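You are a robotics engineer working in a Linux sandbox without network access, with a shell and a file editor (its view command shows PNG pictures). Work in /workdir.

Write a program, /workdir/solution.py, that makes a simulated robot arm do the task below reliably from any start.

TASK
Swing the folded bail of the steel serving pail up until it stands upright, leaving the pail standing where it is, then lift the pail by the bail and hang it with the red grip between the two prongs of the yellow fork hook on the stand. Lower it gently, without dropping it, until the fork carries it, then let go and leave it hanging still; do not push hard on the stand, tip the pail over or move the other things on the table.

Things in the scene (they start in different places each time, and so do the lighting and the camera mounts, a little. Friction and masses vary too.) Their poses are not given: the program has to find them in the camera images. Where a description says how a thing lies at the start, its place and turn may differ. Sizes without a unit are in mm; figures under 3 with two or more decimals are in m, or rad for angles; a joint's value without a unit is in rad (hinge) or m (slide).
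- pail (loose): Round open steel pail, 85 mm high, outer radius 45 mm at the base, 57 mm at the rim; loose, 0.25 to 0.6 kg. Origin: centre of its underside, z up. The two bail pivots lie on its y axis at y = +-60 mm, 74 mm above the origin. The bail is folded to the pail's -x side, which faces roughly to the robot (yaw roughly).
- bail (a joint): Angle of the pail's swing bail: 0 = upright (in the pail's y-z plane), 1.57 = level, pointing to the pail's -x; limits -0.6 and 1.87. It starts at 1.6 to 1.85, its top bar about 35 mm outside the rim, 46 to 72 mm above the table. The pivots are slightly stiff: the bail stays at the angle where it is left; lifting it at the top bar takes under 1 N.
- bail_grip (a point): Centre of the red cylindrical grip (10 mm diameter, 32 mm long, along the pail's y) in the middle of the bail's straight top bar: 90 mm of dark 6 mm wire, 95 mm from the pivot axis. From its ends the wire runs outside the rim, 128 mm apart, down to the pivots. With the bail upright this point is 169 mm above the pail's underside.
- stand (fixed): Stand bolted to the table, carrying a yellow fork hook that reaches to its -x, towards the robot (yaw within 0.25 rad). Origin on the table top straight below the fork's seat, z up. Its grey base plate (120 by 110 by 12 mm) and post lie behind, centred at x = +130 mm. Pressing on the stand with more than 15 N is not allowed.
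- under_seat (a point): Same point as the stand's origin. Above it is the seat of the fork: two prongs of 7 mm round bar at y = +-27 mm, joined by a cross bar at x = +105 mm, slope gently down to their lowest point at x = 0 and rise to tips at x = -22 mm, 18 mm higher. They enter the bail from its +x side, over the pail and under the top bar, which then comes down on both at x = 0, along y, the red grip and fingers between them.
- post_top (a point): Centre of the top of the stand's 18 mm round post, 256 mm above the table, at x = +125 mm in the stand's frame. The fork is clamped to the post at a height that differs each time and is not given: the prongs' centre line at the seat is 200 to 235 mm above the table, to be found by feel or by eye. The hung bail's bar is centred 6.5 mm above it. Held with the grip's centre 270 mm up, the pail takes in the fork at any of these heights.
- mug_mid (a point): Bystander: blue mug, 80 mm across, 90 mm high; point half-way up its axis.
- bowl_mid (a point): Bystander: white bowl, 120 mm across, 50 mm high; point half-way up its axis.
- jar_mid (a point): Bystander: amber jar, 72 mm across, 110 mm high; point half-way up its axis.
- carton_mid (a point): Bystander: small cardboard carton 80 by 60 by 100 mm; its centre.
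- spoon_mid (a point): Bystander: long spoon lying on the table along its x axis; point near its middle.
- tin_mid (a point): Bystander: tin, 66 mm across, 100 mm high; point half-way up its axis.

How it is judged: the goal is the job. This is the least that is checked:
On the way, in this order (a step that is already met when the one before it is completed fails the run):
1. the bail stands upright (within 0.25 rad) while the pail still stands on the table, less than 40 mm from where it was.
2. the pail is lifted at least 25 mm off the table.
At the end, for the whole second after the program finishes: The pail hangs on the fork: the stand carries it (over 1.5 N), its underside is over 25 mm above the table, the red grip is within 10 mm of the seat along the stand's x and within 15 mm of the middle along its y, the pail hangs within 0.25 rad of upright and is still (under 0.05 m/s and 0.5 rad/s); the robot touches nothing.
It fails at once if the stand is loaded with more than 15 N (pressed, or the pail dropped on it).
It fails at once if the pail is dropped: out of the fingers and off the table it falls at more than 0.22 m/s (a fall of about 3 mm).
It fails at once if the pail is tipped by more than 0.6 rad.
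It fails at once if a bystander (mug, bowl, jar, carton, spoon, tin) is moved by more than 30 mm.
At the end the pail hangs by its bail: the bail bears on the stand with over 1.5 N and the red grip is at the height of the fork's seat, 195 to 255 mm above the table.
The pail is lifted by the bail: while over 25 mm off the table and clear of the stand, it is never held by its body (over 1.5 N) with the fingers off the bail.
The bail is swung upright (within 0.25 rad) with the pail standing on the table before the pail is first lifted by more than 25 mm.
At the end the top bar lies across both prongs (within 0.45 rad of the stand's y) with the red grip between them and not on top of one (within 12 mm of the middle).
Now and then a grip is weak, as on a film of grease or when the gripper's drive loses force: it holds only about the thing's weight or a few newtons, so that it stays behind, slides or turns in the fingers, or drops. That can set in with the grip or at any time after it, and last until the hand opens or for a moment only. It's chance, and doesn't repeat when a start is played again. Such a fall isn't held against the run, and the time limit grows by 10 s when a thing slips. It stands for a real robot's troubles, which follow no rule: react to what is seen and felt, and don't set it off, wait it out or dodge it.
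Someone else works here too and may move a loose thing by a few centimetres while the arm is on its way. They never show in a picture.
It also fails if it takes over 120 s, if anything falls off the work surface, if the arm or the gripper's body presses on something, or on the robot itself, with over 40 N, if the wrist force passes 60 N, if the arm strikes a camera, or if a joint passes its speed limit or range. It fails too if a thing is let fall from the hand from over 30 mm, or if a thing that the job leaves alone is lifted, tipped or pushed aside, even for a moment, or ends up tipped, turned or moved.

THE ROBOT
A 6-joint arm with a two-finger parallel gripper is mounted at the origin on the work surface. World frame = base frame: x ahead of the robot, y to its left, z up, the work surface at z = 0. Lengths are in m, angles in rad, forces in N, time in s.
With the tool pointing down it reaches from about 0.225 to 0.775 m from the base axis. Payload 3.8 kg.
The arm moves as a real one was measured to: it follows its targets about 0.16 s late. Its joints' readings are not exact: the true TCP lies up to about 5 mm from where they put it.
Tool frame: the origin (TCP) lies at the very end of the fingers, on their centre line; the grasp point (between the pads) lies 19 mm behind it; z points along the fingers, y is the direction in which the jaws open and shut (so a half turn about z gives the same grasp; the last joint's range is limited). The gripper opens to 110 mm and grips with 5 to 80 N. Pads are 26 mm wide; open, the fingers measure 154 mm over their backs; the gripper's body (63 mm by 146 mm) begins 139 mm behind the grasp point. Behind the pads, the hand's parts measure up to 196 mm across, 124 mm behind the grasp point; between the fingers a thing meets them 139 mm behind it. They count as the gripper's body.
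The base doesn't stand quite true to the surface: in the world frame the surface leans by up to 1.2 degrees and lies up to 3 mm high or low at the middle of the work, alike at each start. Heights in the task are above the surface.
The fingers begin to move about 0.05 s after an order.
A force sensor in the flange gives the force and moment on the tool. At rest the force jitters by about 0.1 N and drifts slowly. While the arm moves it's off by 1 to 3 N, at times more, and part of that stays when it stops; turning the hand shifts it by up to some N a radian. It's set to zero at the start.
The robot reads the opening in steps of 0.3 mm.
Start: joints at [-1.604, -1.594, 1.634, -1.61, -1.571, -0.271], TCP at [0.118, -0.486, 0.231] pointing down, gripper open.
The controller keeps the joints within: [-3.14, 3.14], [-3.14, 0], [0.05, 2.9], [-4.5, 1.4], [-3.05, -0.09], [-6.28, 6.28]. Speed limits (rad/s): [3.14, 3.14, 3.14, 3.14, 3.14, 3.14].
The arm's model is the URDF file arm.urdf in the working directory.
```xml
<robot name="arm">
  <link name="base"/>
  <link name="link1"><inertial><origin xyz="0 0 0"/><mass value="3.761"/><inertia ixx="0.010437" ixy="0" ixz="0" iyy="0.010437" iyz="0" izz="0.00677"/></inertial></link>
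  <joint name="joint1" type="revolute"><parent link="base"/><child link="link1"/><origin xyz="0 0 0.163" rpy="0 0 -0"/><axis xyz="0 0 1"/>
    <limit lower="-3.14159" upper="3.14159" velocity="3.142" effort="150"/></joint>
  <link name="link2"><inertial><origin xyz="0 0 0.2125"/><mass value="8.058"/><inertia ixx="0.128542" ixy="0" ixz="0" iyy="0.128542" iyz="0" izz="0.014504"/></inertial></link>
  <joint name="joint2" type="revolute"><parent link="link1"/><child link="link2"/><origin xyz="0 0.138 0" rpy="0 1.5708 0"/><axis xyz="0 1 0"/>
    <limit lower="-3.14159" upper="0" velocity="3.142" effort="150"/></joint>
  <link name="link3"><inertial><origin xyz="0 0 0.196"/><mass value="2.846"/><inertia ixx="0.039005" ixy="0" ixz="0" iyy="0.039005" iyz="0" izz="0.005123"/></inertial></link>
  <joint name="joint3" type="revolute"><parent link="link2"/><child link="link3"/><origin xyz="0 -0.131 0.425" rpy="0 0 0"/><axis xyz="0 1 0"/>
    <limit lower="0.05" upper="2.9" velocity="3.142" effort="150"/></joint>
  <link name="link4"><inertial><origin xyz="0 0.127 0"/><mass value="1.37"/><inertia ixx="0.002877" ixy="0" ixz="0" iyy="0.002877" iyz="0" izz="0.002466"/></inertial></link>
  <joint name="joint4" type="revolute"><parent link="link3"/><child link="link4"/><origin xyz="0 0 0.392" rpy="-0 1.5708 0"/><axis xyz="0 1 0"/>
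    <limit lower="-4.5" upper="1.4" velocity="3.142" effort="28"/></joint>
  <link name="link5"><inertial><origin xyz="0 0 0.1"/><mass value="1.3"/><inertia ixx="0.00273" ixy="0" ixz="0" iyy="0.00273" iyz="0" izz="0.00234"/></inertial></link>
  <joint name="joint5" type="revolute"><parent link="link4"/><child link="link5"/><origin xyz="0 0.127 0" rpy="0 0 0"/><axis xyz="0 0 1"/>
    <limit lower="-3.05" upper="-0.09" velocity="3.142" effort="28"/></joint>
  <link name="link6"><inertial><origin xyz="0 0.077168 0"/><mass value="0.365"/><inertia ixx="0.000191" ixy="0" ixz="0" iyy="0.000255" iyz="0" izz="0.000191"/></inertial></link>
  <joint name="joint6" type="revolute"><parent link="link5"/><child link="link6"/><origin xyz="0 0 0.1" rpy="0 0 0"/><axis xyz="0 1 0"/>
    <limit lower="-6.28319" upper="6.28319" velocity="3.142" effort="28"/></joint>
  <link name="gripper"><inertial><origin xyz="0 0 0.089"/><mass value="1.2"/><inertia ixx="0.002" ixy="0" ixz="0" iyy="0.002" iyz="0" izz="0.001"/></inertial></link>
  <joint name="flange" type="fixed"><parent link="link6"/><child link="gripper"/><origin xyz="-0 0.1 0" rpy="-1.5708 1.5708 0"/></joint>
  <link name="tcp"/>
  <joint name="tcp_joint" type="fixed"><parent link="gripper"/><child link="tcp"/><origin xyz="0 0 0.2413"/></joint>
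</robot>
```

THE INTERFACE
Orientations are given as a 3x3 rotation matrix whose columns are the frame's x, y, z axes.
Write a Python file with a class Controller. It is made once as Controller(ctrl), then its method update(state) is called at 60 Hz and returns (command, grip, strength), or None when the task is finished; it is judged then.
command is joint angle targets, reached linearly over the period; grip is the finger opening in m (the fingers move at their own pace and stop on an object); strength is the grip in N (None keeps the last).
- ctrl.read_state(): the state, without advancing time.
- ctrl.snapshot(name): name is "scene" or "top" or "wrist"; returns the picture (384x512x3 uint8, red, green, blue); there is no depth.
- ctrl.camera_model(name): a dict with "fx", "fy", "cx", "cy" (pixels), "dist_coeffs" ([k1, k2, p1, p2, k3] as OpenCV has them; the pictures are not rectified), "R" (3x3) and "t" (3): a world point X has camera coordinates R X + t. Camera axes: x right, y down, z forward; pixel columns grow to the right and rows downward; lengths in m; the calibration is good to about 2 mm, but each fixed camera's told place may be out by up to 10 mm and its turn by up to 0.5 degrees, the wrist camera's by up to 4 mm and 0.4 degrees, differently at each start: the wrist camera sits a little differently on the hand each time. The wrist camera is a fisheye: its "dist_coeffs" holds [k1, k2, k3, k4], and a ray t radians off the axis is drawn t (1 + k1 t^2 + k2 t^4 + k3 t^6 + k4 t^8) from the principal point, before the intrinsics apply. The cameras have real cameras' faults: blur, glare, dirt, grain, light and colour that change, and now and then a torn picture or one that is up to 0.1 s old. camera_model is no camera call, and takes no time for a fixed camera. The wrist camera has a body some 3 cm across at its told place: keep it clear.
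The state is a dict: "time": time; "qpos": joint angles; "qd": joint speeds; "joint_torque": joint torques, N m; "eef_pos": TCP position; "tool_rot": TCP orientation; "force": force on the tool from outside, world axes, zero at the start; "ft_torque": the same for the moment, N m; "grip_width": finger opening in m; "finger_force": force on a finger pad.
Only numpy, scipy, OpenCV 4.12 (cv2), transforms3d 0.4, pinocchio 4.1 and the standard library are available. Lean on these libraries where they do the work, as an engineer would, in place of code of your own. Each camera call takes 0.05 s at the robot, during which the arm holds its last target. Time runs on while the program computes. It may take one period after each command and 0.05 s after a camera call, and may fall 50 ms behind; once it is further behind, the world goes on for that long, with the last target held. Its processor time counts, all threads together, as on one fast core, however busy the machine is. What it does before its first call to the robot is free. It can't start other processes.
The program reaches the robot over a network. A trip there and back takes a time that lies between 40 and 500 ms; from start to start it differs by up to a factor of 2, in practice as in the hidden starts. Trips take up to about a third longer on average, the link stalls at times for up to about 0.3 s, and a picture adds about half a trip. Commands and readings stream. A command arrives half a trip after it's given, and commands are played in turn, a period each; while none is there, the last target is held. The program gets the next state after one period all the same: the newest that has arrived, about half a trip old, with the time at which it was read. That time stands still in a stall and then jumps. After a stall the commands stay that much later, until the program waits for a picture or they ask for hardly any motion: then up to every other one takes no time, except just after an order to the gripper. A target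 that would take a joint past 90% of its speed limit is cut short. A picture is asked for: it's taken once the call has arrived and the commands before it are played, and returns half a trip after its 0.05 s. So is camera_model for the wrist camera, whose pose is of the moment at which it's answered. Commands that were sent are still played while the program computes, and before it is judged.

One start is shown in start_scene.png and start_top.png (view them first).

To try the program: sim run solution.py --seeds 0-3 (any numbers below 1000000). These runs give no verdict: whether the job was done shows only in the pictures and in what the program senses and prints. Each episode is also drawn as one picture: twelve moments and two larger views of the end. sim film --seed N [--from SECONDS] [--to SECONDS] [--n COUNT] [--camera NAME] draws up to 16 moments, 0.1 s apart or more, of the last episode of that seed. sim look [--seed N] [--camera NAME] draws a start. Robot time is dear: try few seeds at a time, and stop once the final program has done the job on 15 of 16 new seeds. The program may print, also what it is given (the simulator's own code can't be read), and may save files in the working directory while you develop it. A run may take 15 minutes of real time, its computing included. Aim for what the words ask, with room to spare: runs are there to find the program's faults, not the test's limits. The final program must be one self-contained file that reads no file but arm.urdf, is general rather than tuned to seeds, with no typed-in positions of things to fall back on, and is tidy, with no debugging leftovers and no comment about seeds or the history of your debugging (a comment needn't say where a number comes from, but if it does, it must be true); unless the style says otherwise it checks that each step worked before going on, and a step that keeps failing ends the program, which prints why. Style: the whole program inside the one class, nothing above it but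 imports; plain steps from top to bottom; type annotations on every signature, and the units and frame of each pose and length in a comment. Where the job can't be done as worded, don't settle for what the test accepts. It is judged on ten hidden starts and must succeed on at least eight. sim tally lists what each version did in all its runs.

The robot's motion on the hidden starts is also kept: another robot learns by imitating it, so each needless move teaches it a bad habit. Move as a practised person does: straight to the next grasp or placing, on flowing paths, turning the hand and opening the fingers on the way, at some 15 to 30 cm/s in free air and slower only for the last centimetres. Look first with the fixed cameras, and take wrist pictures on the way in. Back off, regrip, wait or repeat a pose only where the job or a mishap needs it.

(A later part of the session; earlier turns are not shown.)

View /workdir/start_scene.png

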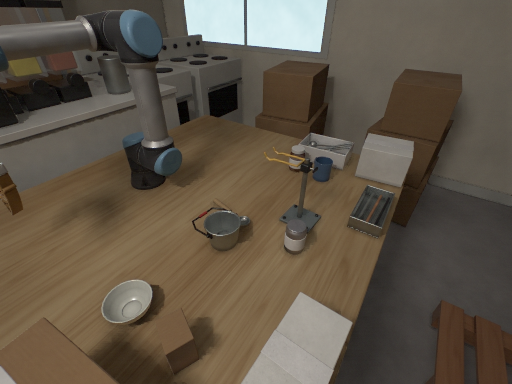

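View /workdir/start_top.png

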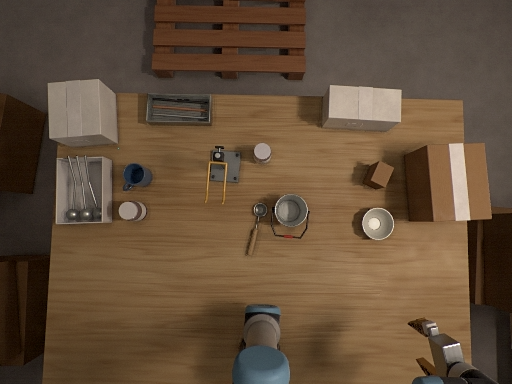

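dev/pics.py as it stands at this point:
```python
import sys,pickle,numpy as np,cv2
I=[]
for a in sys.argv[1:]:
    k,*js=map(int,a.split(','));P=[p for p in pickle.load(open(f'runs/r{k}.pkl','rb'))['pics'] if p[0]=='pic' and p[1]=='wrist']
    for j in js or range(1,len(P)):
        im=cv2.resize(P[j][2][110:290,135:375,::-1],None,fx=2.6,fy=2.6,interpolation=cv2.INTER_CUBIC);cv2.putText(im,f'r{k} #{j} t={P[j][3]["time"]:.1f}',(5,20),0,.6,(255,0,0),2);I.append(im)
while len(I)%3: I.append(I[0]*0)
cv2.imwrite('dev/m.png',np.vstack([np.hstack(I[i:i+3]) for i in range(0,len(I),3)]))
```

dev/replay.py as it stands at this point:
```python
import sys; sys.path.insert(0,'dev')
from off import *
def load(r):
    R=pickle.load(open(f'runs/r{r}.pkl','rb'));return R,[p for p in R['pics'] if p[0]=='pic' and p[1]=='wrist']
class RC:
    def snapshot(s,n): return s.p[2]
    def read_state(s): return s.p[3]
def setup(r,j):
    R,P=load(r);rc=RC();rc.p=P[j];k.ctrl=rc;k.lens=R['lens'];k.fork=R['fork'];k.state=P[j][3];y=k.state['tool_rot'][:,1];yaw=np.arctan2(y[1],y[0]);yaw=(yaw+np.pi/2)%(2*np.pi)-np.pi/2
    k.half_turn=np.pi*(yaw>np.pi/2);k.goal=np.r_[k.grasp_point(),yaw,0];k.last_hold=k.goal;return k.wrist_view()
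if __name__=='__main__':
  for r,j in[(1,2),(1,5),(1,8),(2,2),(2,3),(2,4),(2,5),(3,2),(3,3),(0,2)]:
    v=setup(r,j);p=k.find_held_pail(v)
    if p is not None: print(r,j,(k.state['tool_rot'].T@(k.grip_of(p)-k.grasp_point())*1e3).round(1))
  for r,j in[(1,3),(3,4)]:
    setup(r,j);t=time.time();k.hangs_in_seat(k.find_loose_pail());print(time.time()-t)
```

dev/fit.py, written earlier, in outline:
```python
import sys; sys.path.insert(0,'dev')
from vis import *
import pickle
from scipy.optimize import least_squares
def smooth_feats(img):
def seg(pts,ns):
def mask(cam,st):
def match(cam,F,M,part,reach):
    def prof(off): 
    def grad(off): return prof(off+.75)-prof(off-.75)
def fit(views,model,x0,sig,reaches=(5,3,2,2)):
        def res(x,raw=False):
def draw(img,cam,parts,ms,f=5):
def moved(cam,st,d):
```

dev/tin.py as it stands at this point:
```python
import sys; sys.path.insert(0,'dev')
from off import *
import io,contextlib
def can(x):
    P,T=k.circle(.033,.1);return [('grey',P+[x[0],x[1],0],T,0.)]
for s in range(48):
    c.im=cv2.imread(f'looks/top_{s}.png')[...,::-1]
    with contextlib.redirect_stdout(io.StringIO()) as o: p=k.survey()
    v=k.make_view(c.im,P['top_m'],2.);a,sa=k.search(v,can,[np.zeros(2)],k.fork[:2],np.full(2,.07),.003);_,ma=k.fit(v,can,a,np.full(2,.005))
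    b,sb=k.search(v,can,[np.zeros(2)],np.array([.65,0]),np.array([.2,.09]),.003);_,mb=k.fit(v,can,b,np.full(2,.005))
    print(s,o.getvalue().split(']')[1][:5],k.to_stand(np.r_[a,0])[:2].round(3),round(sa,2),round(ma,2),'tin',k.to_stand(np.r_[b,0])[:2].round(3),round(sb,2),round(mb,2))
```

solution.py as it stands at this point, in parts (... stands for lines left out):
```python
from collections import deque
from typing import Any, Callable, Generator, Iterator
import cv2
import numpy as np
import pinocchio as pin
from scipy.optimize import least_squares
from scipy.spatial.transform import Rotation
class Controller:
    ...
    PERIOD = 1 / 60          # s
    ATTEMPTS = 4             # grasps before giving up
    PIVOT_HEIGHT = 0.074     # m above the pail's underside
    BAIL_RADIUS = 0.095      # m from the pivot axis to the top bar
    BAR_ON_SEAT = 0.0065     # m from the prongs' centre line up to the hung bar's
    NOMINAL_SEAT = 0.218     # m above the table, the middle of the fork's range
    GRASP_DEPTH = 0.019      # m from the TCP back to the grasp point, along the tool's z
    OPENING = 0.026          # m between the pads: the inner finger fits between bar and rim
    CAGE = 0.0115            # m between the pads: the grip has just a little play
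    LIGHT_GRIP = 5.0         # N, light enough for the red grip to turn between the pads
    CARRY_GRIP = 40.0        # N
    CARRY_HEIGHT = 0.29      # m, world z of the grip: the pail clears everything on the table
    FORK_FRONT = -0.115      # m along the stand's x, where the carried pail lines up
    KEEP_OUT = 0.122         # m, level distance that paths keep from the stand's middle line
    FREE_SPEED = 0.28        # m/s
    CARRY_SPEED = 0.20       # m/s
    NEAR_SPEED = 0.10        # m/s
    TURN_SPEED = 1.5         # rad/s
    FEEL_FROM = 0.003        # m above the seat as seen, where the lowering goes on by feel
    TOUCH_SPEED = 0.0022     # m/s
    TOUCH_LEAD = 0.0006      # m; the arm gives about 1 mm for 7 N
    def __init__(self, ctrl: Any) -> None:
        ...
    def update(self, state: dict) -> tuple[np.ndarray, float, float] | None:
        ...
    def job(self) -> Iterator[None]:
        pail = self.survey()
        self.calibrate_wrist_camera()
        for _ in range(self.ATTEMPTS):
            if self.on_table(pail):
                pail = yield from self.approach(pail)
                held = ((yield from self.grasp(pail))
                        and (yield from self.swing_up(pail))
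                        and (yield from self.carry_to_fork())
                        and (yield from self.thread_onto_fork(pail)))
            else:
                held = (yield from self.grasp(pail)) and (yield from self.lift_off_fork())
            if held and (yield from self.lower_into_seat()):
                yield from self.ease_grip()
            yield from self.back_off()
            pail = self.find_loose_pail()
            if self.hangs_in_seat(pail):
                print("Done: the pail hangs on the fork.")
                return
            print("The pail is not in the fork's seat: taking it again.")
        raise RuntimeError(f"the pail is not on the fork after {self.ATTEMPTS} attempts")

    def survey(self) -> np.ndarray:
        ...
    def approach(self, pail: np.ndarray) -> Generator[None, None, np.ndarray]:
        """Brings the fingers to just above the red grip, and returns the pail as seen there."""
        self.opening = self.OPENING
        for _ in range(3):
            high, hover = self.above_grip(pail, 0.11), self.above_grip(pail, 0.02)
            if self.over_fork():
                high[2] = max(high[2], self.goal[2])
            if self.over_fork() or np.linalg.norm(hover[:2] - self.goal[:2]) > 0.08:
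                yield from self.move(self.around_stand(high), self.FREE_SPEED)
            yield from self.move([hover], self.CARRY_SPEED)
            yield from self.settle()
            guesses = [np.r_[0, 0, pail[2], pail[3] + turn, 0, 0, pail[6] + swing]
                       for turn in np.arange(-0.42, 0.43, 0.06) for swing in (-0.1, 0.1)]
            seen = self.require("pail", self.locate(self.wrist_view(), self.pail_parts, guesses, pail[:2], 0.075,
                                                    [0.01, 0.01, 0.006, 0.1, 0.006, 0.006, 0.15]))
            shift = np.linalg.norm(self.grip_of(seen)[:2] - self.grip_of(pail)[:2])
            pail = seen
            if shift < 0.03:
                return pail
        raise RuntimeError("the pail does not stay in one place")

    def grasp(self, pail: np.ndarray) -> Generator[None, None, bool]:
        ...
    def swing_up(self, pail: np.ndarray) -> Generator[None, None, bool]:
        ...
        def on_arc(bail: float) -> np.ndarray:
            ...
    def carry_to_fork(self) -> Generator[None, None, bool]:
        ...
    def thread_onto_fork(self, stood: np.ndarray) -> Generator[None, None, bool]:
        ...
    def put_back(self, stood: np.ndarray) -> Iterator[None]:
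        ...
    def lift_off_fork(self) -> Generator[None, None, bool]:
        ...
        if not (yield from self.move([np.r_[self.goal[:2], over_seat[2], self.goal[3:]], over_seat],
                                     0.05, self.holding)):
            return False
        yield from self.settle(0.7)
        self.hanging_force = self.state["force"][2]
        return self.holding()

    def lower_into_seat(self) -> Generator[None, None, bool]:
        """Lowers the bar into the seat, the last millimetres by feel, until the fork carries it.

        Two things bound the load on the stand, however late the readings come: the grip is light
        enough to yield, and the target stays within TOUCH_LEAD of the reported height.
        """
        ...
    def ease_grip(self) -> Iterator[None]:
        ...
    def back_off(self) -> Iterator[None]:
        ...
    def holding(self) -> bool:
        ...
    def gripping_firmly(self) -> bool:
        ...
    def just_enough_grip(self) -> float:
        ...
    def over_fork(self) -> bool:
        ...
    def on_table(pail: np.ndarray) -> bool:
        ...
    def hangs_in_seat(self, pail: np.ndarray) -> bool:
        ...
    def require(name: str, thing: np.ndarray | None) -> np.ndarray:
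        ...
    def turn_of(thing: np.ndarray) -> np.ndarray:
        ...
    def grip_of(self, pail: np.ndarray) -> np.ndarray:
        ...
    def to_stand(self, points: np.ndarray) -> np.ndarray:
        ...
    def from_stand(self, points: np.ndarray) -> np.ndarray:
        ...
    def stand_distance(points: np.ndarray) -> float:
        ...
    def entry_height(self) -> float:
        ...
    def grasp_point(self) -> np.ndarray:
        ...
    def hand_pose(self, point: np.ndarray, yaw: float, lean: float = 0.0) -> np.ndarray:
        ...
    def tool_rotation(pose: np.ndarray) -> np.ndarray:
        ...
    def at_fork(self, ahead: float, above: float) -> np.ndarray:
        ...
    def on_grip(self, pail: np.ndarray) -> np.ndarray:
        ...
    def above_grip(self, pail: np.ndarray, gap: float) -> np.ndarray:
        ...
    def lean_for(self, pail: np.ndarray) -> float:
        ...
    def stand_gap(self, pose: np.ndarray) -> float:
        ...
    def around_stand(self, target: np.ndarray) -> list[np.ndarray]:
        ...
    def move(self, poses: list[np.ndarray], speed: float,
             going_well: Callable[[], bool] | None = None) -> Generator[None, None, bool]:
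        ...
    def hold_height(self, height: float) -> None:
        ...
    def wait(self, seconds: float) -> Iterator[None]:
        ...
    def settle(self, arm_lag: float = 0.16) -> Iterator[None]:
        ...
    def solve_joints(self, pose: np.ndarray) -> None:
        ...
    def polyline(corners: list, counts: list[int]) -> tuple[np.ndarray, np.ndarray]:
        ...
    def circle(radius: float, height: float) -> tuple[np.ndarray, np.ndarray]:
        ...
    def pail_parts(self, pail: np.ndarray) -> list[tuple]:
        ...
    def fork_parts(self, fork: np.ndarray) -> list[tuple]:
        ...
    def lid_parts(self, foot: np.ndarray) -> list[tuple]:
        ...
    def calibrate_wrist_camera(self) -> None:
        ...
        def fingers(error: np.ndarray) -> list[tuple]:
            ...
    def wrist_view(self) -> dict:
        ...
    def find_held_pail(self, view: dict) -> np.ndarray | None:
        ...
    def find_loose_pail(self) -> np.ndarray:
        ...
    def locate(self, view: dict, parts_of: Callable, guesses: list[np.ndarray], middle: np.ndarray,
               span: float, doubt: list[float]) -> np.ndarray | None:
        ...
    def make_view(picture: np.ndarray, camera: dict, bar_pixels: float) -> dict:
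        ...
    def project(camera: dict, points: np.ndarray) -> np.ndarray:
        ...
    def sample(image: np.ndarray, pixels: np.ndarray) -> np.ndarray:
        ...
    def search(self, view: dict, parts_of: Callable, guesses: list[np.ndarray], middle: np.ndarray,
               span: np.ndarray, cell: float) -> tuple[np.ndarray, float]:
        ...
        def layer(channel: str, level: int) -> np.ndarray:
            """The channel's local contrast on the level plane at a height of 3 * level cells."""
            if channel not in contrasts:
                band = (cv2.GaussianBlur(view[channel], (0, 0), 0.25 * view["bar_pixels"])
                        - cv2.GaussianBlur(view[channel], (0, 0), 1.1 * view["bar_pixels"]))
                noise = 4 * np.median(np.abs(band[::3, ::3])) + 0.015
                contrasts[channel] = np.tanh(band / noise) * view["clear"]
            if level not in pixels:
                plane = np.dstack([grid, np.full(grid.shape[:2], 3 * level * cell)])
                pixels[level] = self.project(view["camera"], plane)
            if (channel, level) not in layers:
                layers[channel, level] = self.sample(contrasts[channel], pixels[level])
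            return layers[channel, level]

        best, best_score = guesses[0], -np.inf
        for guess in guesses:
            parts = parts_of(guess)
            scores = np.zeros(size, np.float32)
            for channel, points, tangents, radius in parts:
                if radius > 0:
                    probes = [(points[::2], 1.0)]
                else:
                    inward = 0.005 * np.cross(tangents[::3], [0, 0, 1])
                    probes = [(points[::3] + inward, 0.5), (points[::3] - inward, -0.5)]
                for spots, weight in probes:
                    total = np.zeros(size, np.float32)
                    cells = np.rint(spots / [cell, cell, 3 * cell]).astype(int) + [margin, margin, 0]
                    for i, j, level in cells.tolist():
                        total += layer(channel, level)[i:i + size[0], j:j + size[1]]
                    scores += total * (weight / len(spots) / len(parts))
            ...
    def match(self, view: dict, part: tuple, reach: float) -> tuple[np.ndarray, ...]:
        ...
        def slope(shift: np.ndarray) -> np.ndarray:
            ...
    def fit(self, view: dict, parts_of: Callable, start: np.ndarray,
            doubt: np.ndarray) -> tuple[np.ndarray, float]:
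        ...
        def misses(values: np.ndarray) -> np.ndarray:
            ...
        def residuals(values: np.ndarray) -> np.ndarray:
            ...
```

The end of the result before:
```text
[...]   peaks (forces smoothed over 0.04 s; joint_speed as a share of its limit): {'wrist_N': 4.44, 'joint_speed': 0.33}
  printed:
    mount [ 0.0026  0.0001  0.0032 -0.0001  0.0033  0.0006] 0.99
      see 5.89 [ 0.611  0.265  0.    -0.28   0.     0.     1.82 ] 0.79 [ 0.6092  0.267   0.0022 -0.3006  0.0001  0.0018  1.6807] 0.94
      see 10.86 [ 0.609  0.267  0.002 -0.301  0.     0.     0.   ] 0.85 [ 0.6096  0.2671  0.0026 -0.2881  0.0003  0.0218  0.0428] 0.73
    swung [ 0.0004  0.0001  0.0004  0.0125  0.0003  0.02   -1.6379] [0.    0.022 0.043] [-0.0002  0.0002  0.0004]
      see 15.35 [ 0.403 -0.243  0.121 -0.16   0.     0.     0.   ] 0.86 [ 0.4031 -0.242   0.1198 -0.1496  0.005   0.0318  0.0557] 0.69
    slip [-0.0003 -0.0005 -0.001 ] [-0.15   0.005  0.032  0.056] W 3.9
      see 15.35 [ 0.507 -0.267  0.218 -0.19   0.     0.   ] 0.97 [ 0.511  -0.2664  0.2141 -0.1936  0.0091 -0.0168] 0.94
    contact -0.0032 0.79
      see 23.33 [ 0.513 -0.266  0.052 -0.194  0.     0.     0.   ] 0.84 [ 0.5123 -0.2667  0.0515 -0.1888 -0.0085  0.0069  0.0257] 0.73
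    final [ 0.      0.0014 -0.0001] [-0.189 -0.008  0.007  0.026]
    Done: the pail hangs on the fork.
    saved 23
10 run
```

```bash
cd /workdir; python3 dev/pics.py 22,1 19,1 15,1 ; cat > dev/showf.py <<'E'
import sys; sys.path.insert(0,'dev')
from replay import *
from fit import draw
I=[cv2.resize(cv2.imread('dev/m.png'),(1860,465))];J=[]
for a in sys.argv[1:]:
    r,j=a.split(',');v=setup(int(r),int(j))
    parts=k.fork_parts(k.fork);ms=[k.match(v,q,2) for q in parts]
    J.append(draw(k.ctrl.p[2],v['camera'],parts,[(m[0],m[1],m[2]) for m in ms],6))
cv2.imwrite('dev/m.png',np.vstack(I+[np.hstack(J[i:i+3]) for i in range(0,len(J),3)]))
E
python3 dev/showf.py 15,3 21,3 23,3 19,5 16,4 18,3;  python3 -c "
import pickle,numpy as np
for r,t in((16,3.3),(20,3.1),(19,3.8),(22,2.9)):
  R=pickle.load(open(f'runs/r{r}.pkl','rb'));A=np.array([l[:-1] for l in R['log']])
  print(r,[round(np.interp(t,A[:,0],A[:,i]),3) for i in(1,2,3)],R['pics'][4][3]['eef_pos'].round(3),R['pics'][4][3]['time'])
"
```

View /workdir/dev/m.png

```text
16 [np.float64(0.449), np.float64(-0.17), np.float64(0.218)] [ 0.533 -0.129  0.106] 4.375
20 [np.float64(0.336), np.float64(-0.135), np.float64(0.217)] [ 0.401 -0.096  0.106] 4.15
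19 [np.float64(0.462), np.float64(-0.161), np.float64(0.18)] [ 0.486 -0.177  0.107] 4.4083
22 [np.float64(0.373), np.float64(-0.218), np.float64(0.218)] [ 0.45  -0.185  0.107] 3.8583
```

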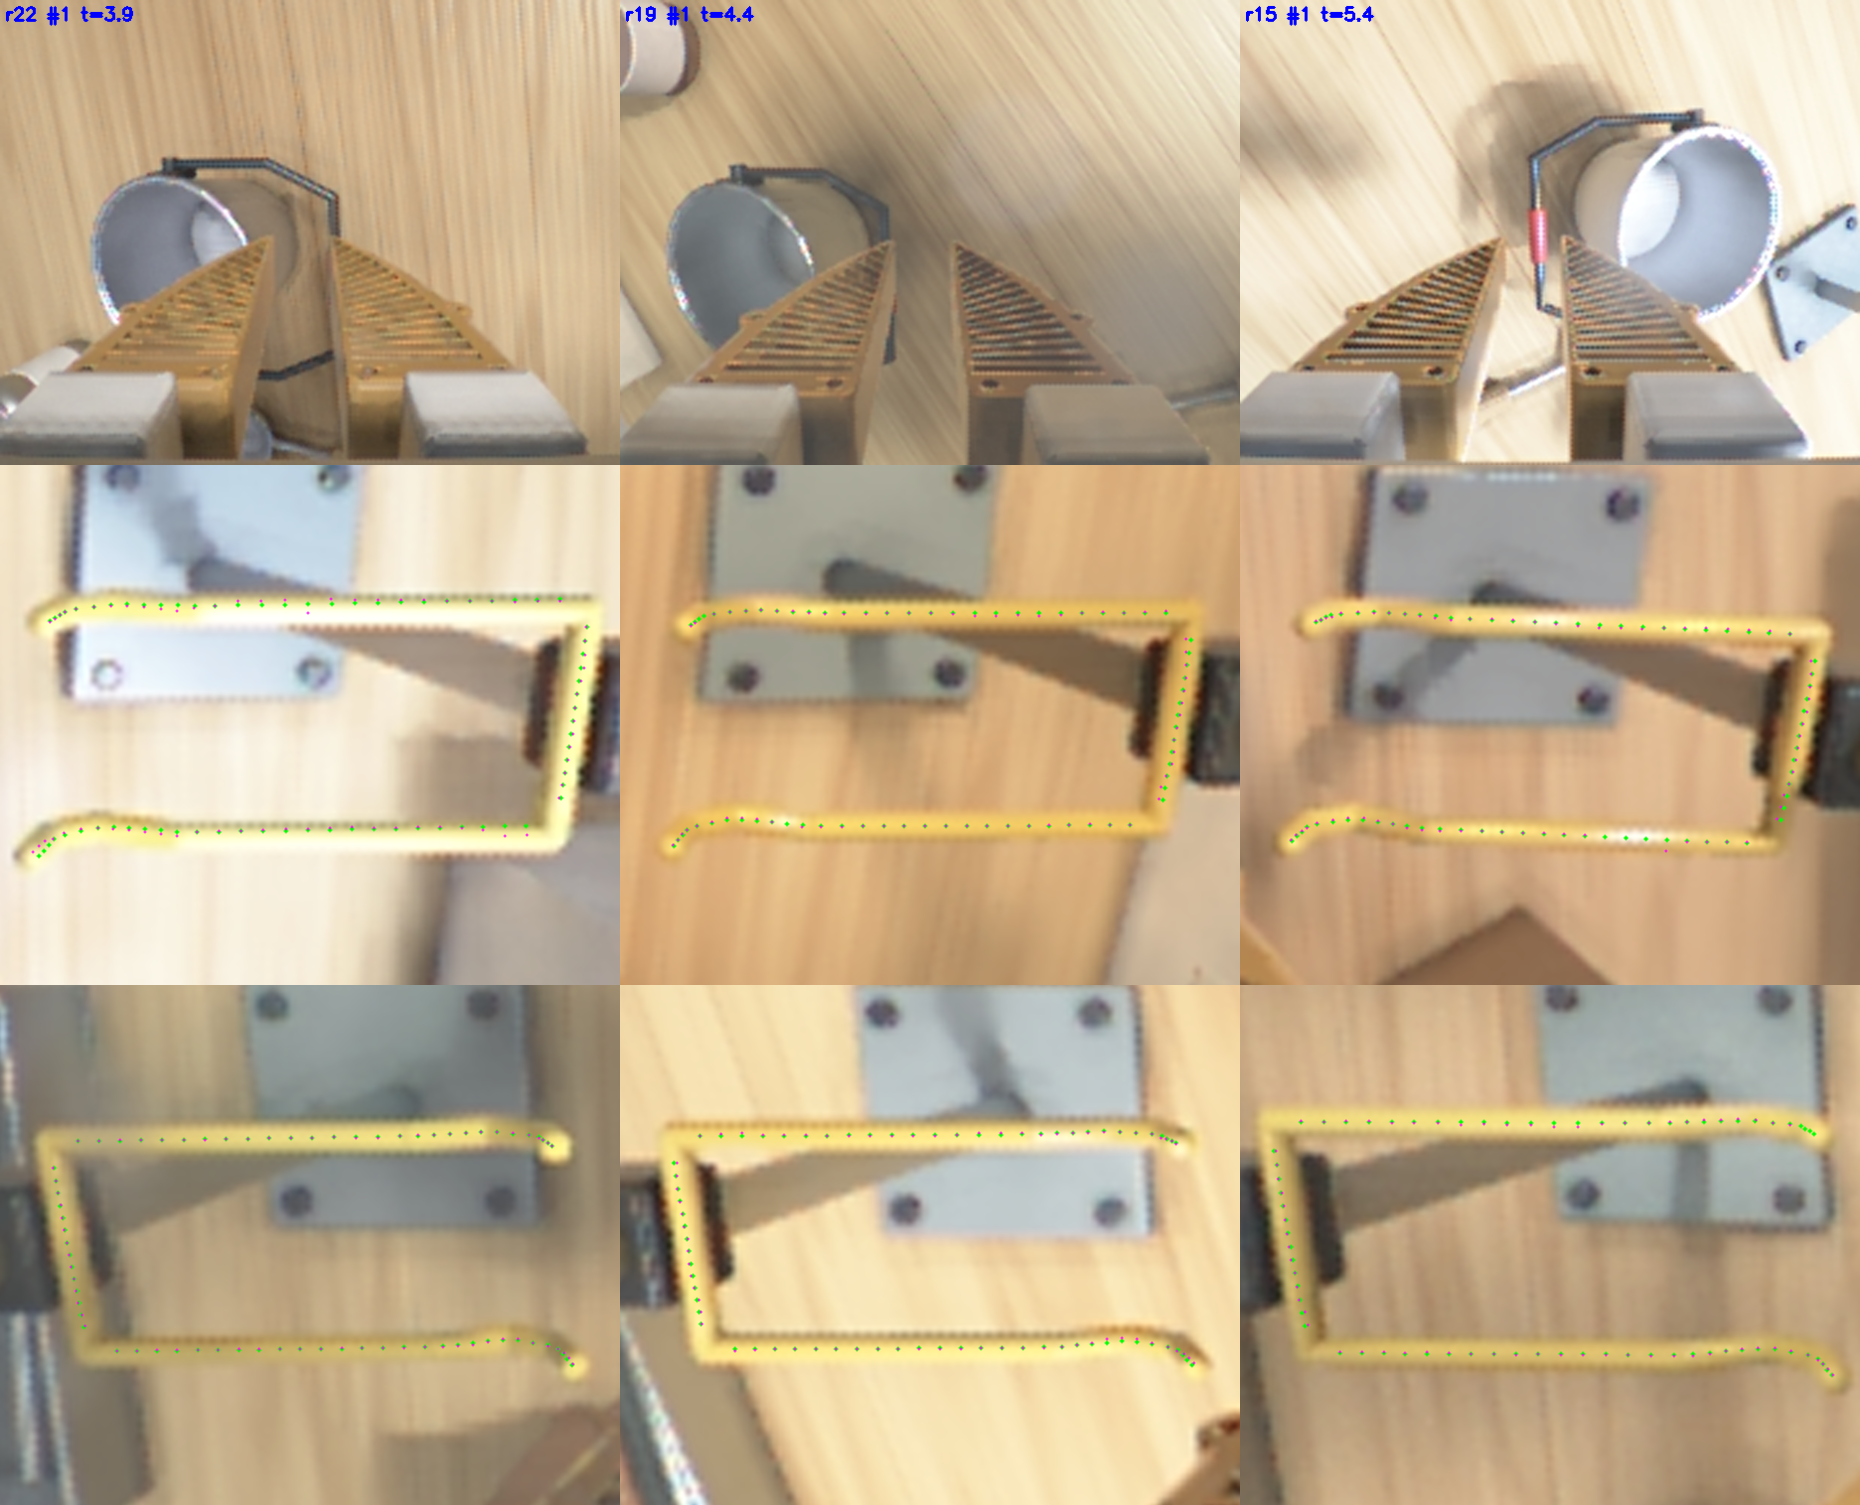

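```bash
cd /workdir; python3 - <<'E'
s=open('solution.py').read()
def rep(a,b):
    global s
    assert a in s,a
    s=s.replace(a,b)
rep('''                band = (cv2.GaussianBlur(view[channel], (0, 0), 0.25 * view["bar_pixels"])
                        - cv2.GaussianBlur(view[channel], (0, 0), 1.1 * view["bar_pixels"]))
''','''                fine, broad = (cv2.GaussianBlur(view[channel] * view["clear"], (0, 0), blur)
                               / (cv2.GaussianBlur(view["clear"], (0, 0), blur) + 1e-6)
                               for blur in view["bar_pixels"] * np.array([0.25, 1.1]))
                band = fine - broad
''')
rep('''            scores = np.zeros(size, np.float32)
            for channel, points, tangents, radius in parts:
''','''            shares = np.sqrt([len(part[1]) for part in parts])
            scores = np.zeros(size, np.float32)
            for (channel, points, tangents, radius), share in zip(parts, shares / shares.sum()):
''')
rep("(weight / len(spots) / len(parts))","float(weight * share / len(spots))")
rep("for turn in np.arange(-0.42, 0.43, 0.06) for swing","for turn in np.arange(-0.36, 0.37, 0.06) for swing")
open('solution.py','w').write(s)
E
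cat > dev/eval.py <<'E'
import sys; sys.path.insert(0,'dev')
from replay import *
import io,contextlib
def quiet(f,*a):
    with contextlib.redirect_stdout(io.StringIO()): return f(*a)
for r in [0,1]+list(range(4,10))+list(range(14,24)):
    R,Pw=load(r);T=[p for p in R['pics'] if p[1]=='top']
    class TC:
        def camera_model(s,n): return T[0][2]
        def snapshot(s,n): return T[1][2]
    k.ctrl=TC();pail=quiet(k.survey);v=setup(r,1)
    g=[np.r_[0,0,0,pail[3]+t,0,0,1.72+w] for t in np.arange(-.36,.37,.06) for w in(-.1,.1)]
    ro,sc=k.search(v,k.pail_parts,g,pail[:2],np.full(2,.075),.002);x,m=k.fit(v,k.pail_parts,ro,np.array([0.01, 0.01, 0.006, 0.1, 0.006, 0.006, 0.15]))
    print(r,ro.round(3),round(sc,2),x.round(3),round(m,2))
E
python3 dev/eval.py; cat > dev/evalz.py <<'E'
import sys; sys.path.insert(0,'dev')
from replay import *
import io,contextlib
def quiet(f,*a):
    with contextlib.redirect_stdout(io.StringIO()): return f(*a)
rows=[]
for r in [4,5,6,7,8,9,14,15,16,17,18,19,20,21,23]:
    R,Pw=load(r);L=R['log']
    i=[i for i in range(len(L)-1) if L[i][-1]=='lower_into_seat' and L[i+1][-1]!='lower_into_seat'][0];zc=L[i][3]
    j=max(j for j in range(len(Pw)) if Pw[j][3]['time']<L[i][0])
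    o=[]
    for jj in(j-1,j):
        v=setup(r,jj);p=quiet(k.find_held_pail,v);o.append(k.grip_of(p)[2]-k.grasp_point()[2])
    f=[]
    for d in([.012,.012],[.003,.012],[.003,.003]):
        x0=R['fork'].copy();x0[4:]=0;x,m=k.fit(v,k.fork_parts,x0,np.array([.01,.01,.015,.05]+d));f.append(zc-x[2]-.0065)
    rows.append(np.r_[f,o]*1e3);print(r,round(k.half_turn),rows[-1].round(1))
A=np.array(rows)
for a in range(3):
  for w in([0,0],[0,1],[0,.5],[.5,.5],[.3,.3]): e=A[:,a]+A[:,3:]@w;print(a,w,e.mean().round(1),e.std().round(2),e.min().round(1),e.max().round(1))
E
python3 dev/evalz.py; python3 dev/tin.py | awk '{print $1,$2}' | tr '\n' ';'
```

```text
0 [ 0.62  0.24  0.   -0.35  0.    0.    1.82] 0.76 [ 0.619  0.24  -0.002 -0.375  0.002  0.005  1.714] 0.94
1 [ 0.584 -0.183  0.    -0.22   0.     0.     1.82 ] 0.75 [ 0.581 -0.183  0.001 -0.235  0.001 -0.002  1.858] 0.98
4 [ 0.603 -0.067  0.    -0.07   0.     0.     1.82 ] 0.63 [ 0.6   -0.066 -0.    -0.046  0.001  0.009  1.734] 0.67
5 [ 0.512  0.111  0.    -0.08   0.     0.     1.62 ] 0.68 [ 0.51   0.111  0.003 -0.074  0.     0.002  1.616] 0.97
6 [ 0.678 -0.205  0.     0.13   0.     0.     1.82 ] 0.68 [ 0.676 -0.208  0.002  0.104  0.001  0.002  1.707] 0.97
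7 [0.6   0.169 0.    0.14  0.    0.    1.82 ] 0.77 [ 0.597  0.169  0.001  0.137  0.003 -0.001  1.714] 0.95
8 [ 0.578  0.286  0.    -0.14   0.     0.     1.82 ] 0.72 [ 0.576  0.286  0.001 -0.164  0.004  0.     1.735] 0.97
9 [ 0.564  0.154  0.    -0.28   0.     0.     1.82 ] 0.79 [ 0.565  0.154 -0.001 -0.278 -0.002 -0.002  1.808] 0.99
14 [ 0.577 -0.133  0.     0.35   0.     0.     1.82 ] 0.65 [ 0.569 -0.136  0.006  0.392  0.004  0.004  1.686] 0.87
15 [ 0.59   0.088  0.    -0.43   0.     0.     1.82 ] 0.68 [ 0.589  0.086 -0.002 -0.431  0.001  0.007  1.851] 0.59
16 [ 0.625 -0.16   0.     0.     0.     0.     1.82 ] 0.79 [ 0.622 -0.16   0.001 -0.009 -0.     0.003  1.84 ] 0.8
17 [ 0.672 -0.085  0.     0.     0.     0.     1.82 ] 0.77 [ 0.67  -0.086  0.002 -0.002  0.008 -0.003  1.808] 0.93
18 [ 0.601 -0.147  0.    -0.29   0.     0.     1.82 ] 0.73 [ 0.599 -0.149  0.002 -0.314  0.003  0.001  1.792] 0.92
19 [ 0.614 -0.23   0.    -0.69   0.     0.     1.82 ] 0.41 [ 0.611 -0.229  0.003 -0.605  0.    -0.005  1.621] 0.88
20 [ 0.545 -0.086  0.     0.14   0.     0.     1.82 ] 0.54 [ 0.542 -0.085  0.002  0.124  0.01  -0.005  1.825] 0.94
21 [ 0.526  0.111  0.    -0.22   0.     0.     1.82 ] 0.58 [ 0.525  0.113  0.001 -0.236 -0.004 -0.006  1.604] 0.92
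22 [ 0.547 -0.174  0.    -0.14   0.     0.     1.62 ] 0.47 [ 0.545 -0.171  0.003 -0.096  0.003 -0.007  1.695] 0.95
23 [ 0.611  0.265  0.    -0.28   0.     0.     1.82 ] 0.72 [ 0.609  0.267  0.002 -0.301  0.     0.002  1.681] 0.94
4 0 [-2.5 -2.6 -3.3  4.7  4. ]
5 3 [-1.3 -0.9 -1.6  2.4  0.5]
6 0 [-2.2 -2.3 -2.5  1.   0.6]
7 3 [-1.4 -0.9 -2.1  2.8  1.1]
8 3 [-3.1 -2.5 -3.5  0.6  0.5]
9 3 [-4.3 -3.6 -4.9  2.7  2. ]
14 0 [ 0.6  0.7 -0.  -2.2 -3.7]
15 3 [-6.1 -5.5 -6.6  5.6  2.2]
16 0 [ 0.3  0.7 -0.2 -1.4 -1.3]
17 0 [-2.5 -2.3 -2.6 -0.8  2.7]
18 0 [-1.3 -0.8 -1.7 -3.4 -2. ]
19 0 [-0.8  0.1 -0.6  0.9  1.4]
20 0 [ 0.2  0.4 -0.7 -2.6 -3.7]
21 3 [-6.  -5.3 -6.5  1.3  0.2]
23 3 [-2.1 -1.4 -3.2  0.4 -1.1]
0 [0, 0] -2.2 1.99 -6.1 0.6
0 [0, 1] -1.9 1.9 -5.8 1.5
0 [0, 0.5] -2.1 1.62 -5.9 -0.1
0 [0.5, 0.5] -1.7 1.77 -5.3 1.8
0 [0.3, 0.3] -1.9 1.52 -5.6 0.1
1 [0, 0] -1.8 1.91 -5.5 0.7
1 [0, 1] -1.5 1.84 -5.1 1.5
1 [0, 0.5] -1.7 1.53 -5.2 0.8
1 [0.5, 0.5] -1.3 1.71 -4.5 1.7
1 [0.3, 0.3] -1.5 1.43 -4.9 0.8
2 [0, 0] -2.7 2.0 -6.6 -0.0
2 [0, 1] -2.4 2.03 -6.3 0.8
2 [0, 0.5] -2.6 1.7 -6.4 0.1
2 [0.5, 0.5] -2.2 1.85 -5.7 1.1
2 [0.3, 0.3] -2.4 1.58 -6.0 0.1
0 0.71;1 0.82;2 0.69;3 0.78;4 0.79;5 0.83;6 0.78;7 0.83;8 0.82;9 0.69;10 0.73;11 0.74;12 0.83;13 0.76;14 0.84;15 0.88;16 0.76;17 0.85;18 0.86;19 0.87;20 0.82;21 0.81;
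Traceback (most recent call last):
  File "/workdir/dev/tin.py", line 8, in <module>
    with contextlib.redirect_stdout(io.StringIO()) as o: p=k.survey()
                                                           ~~~~~~~~^^
  File "/workdir/solution.py", line 128, in survey
    raise RuntimeError("something stands under the fork, where the pail must hang, and may not be moved")
RuntimeError: something stands under the fork, where the pail must hang, and may not be moved
```

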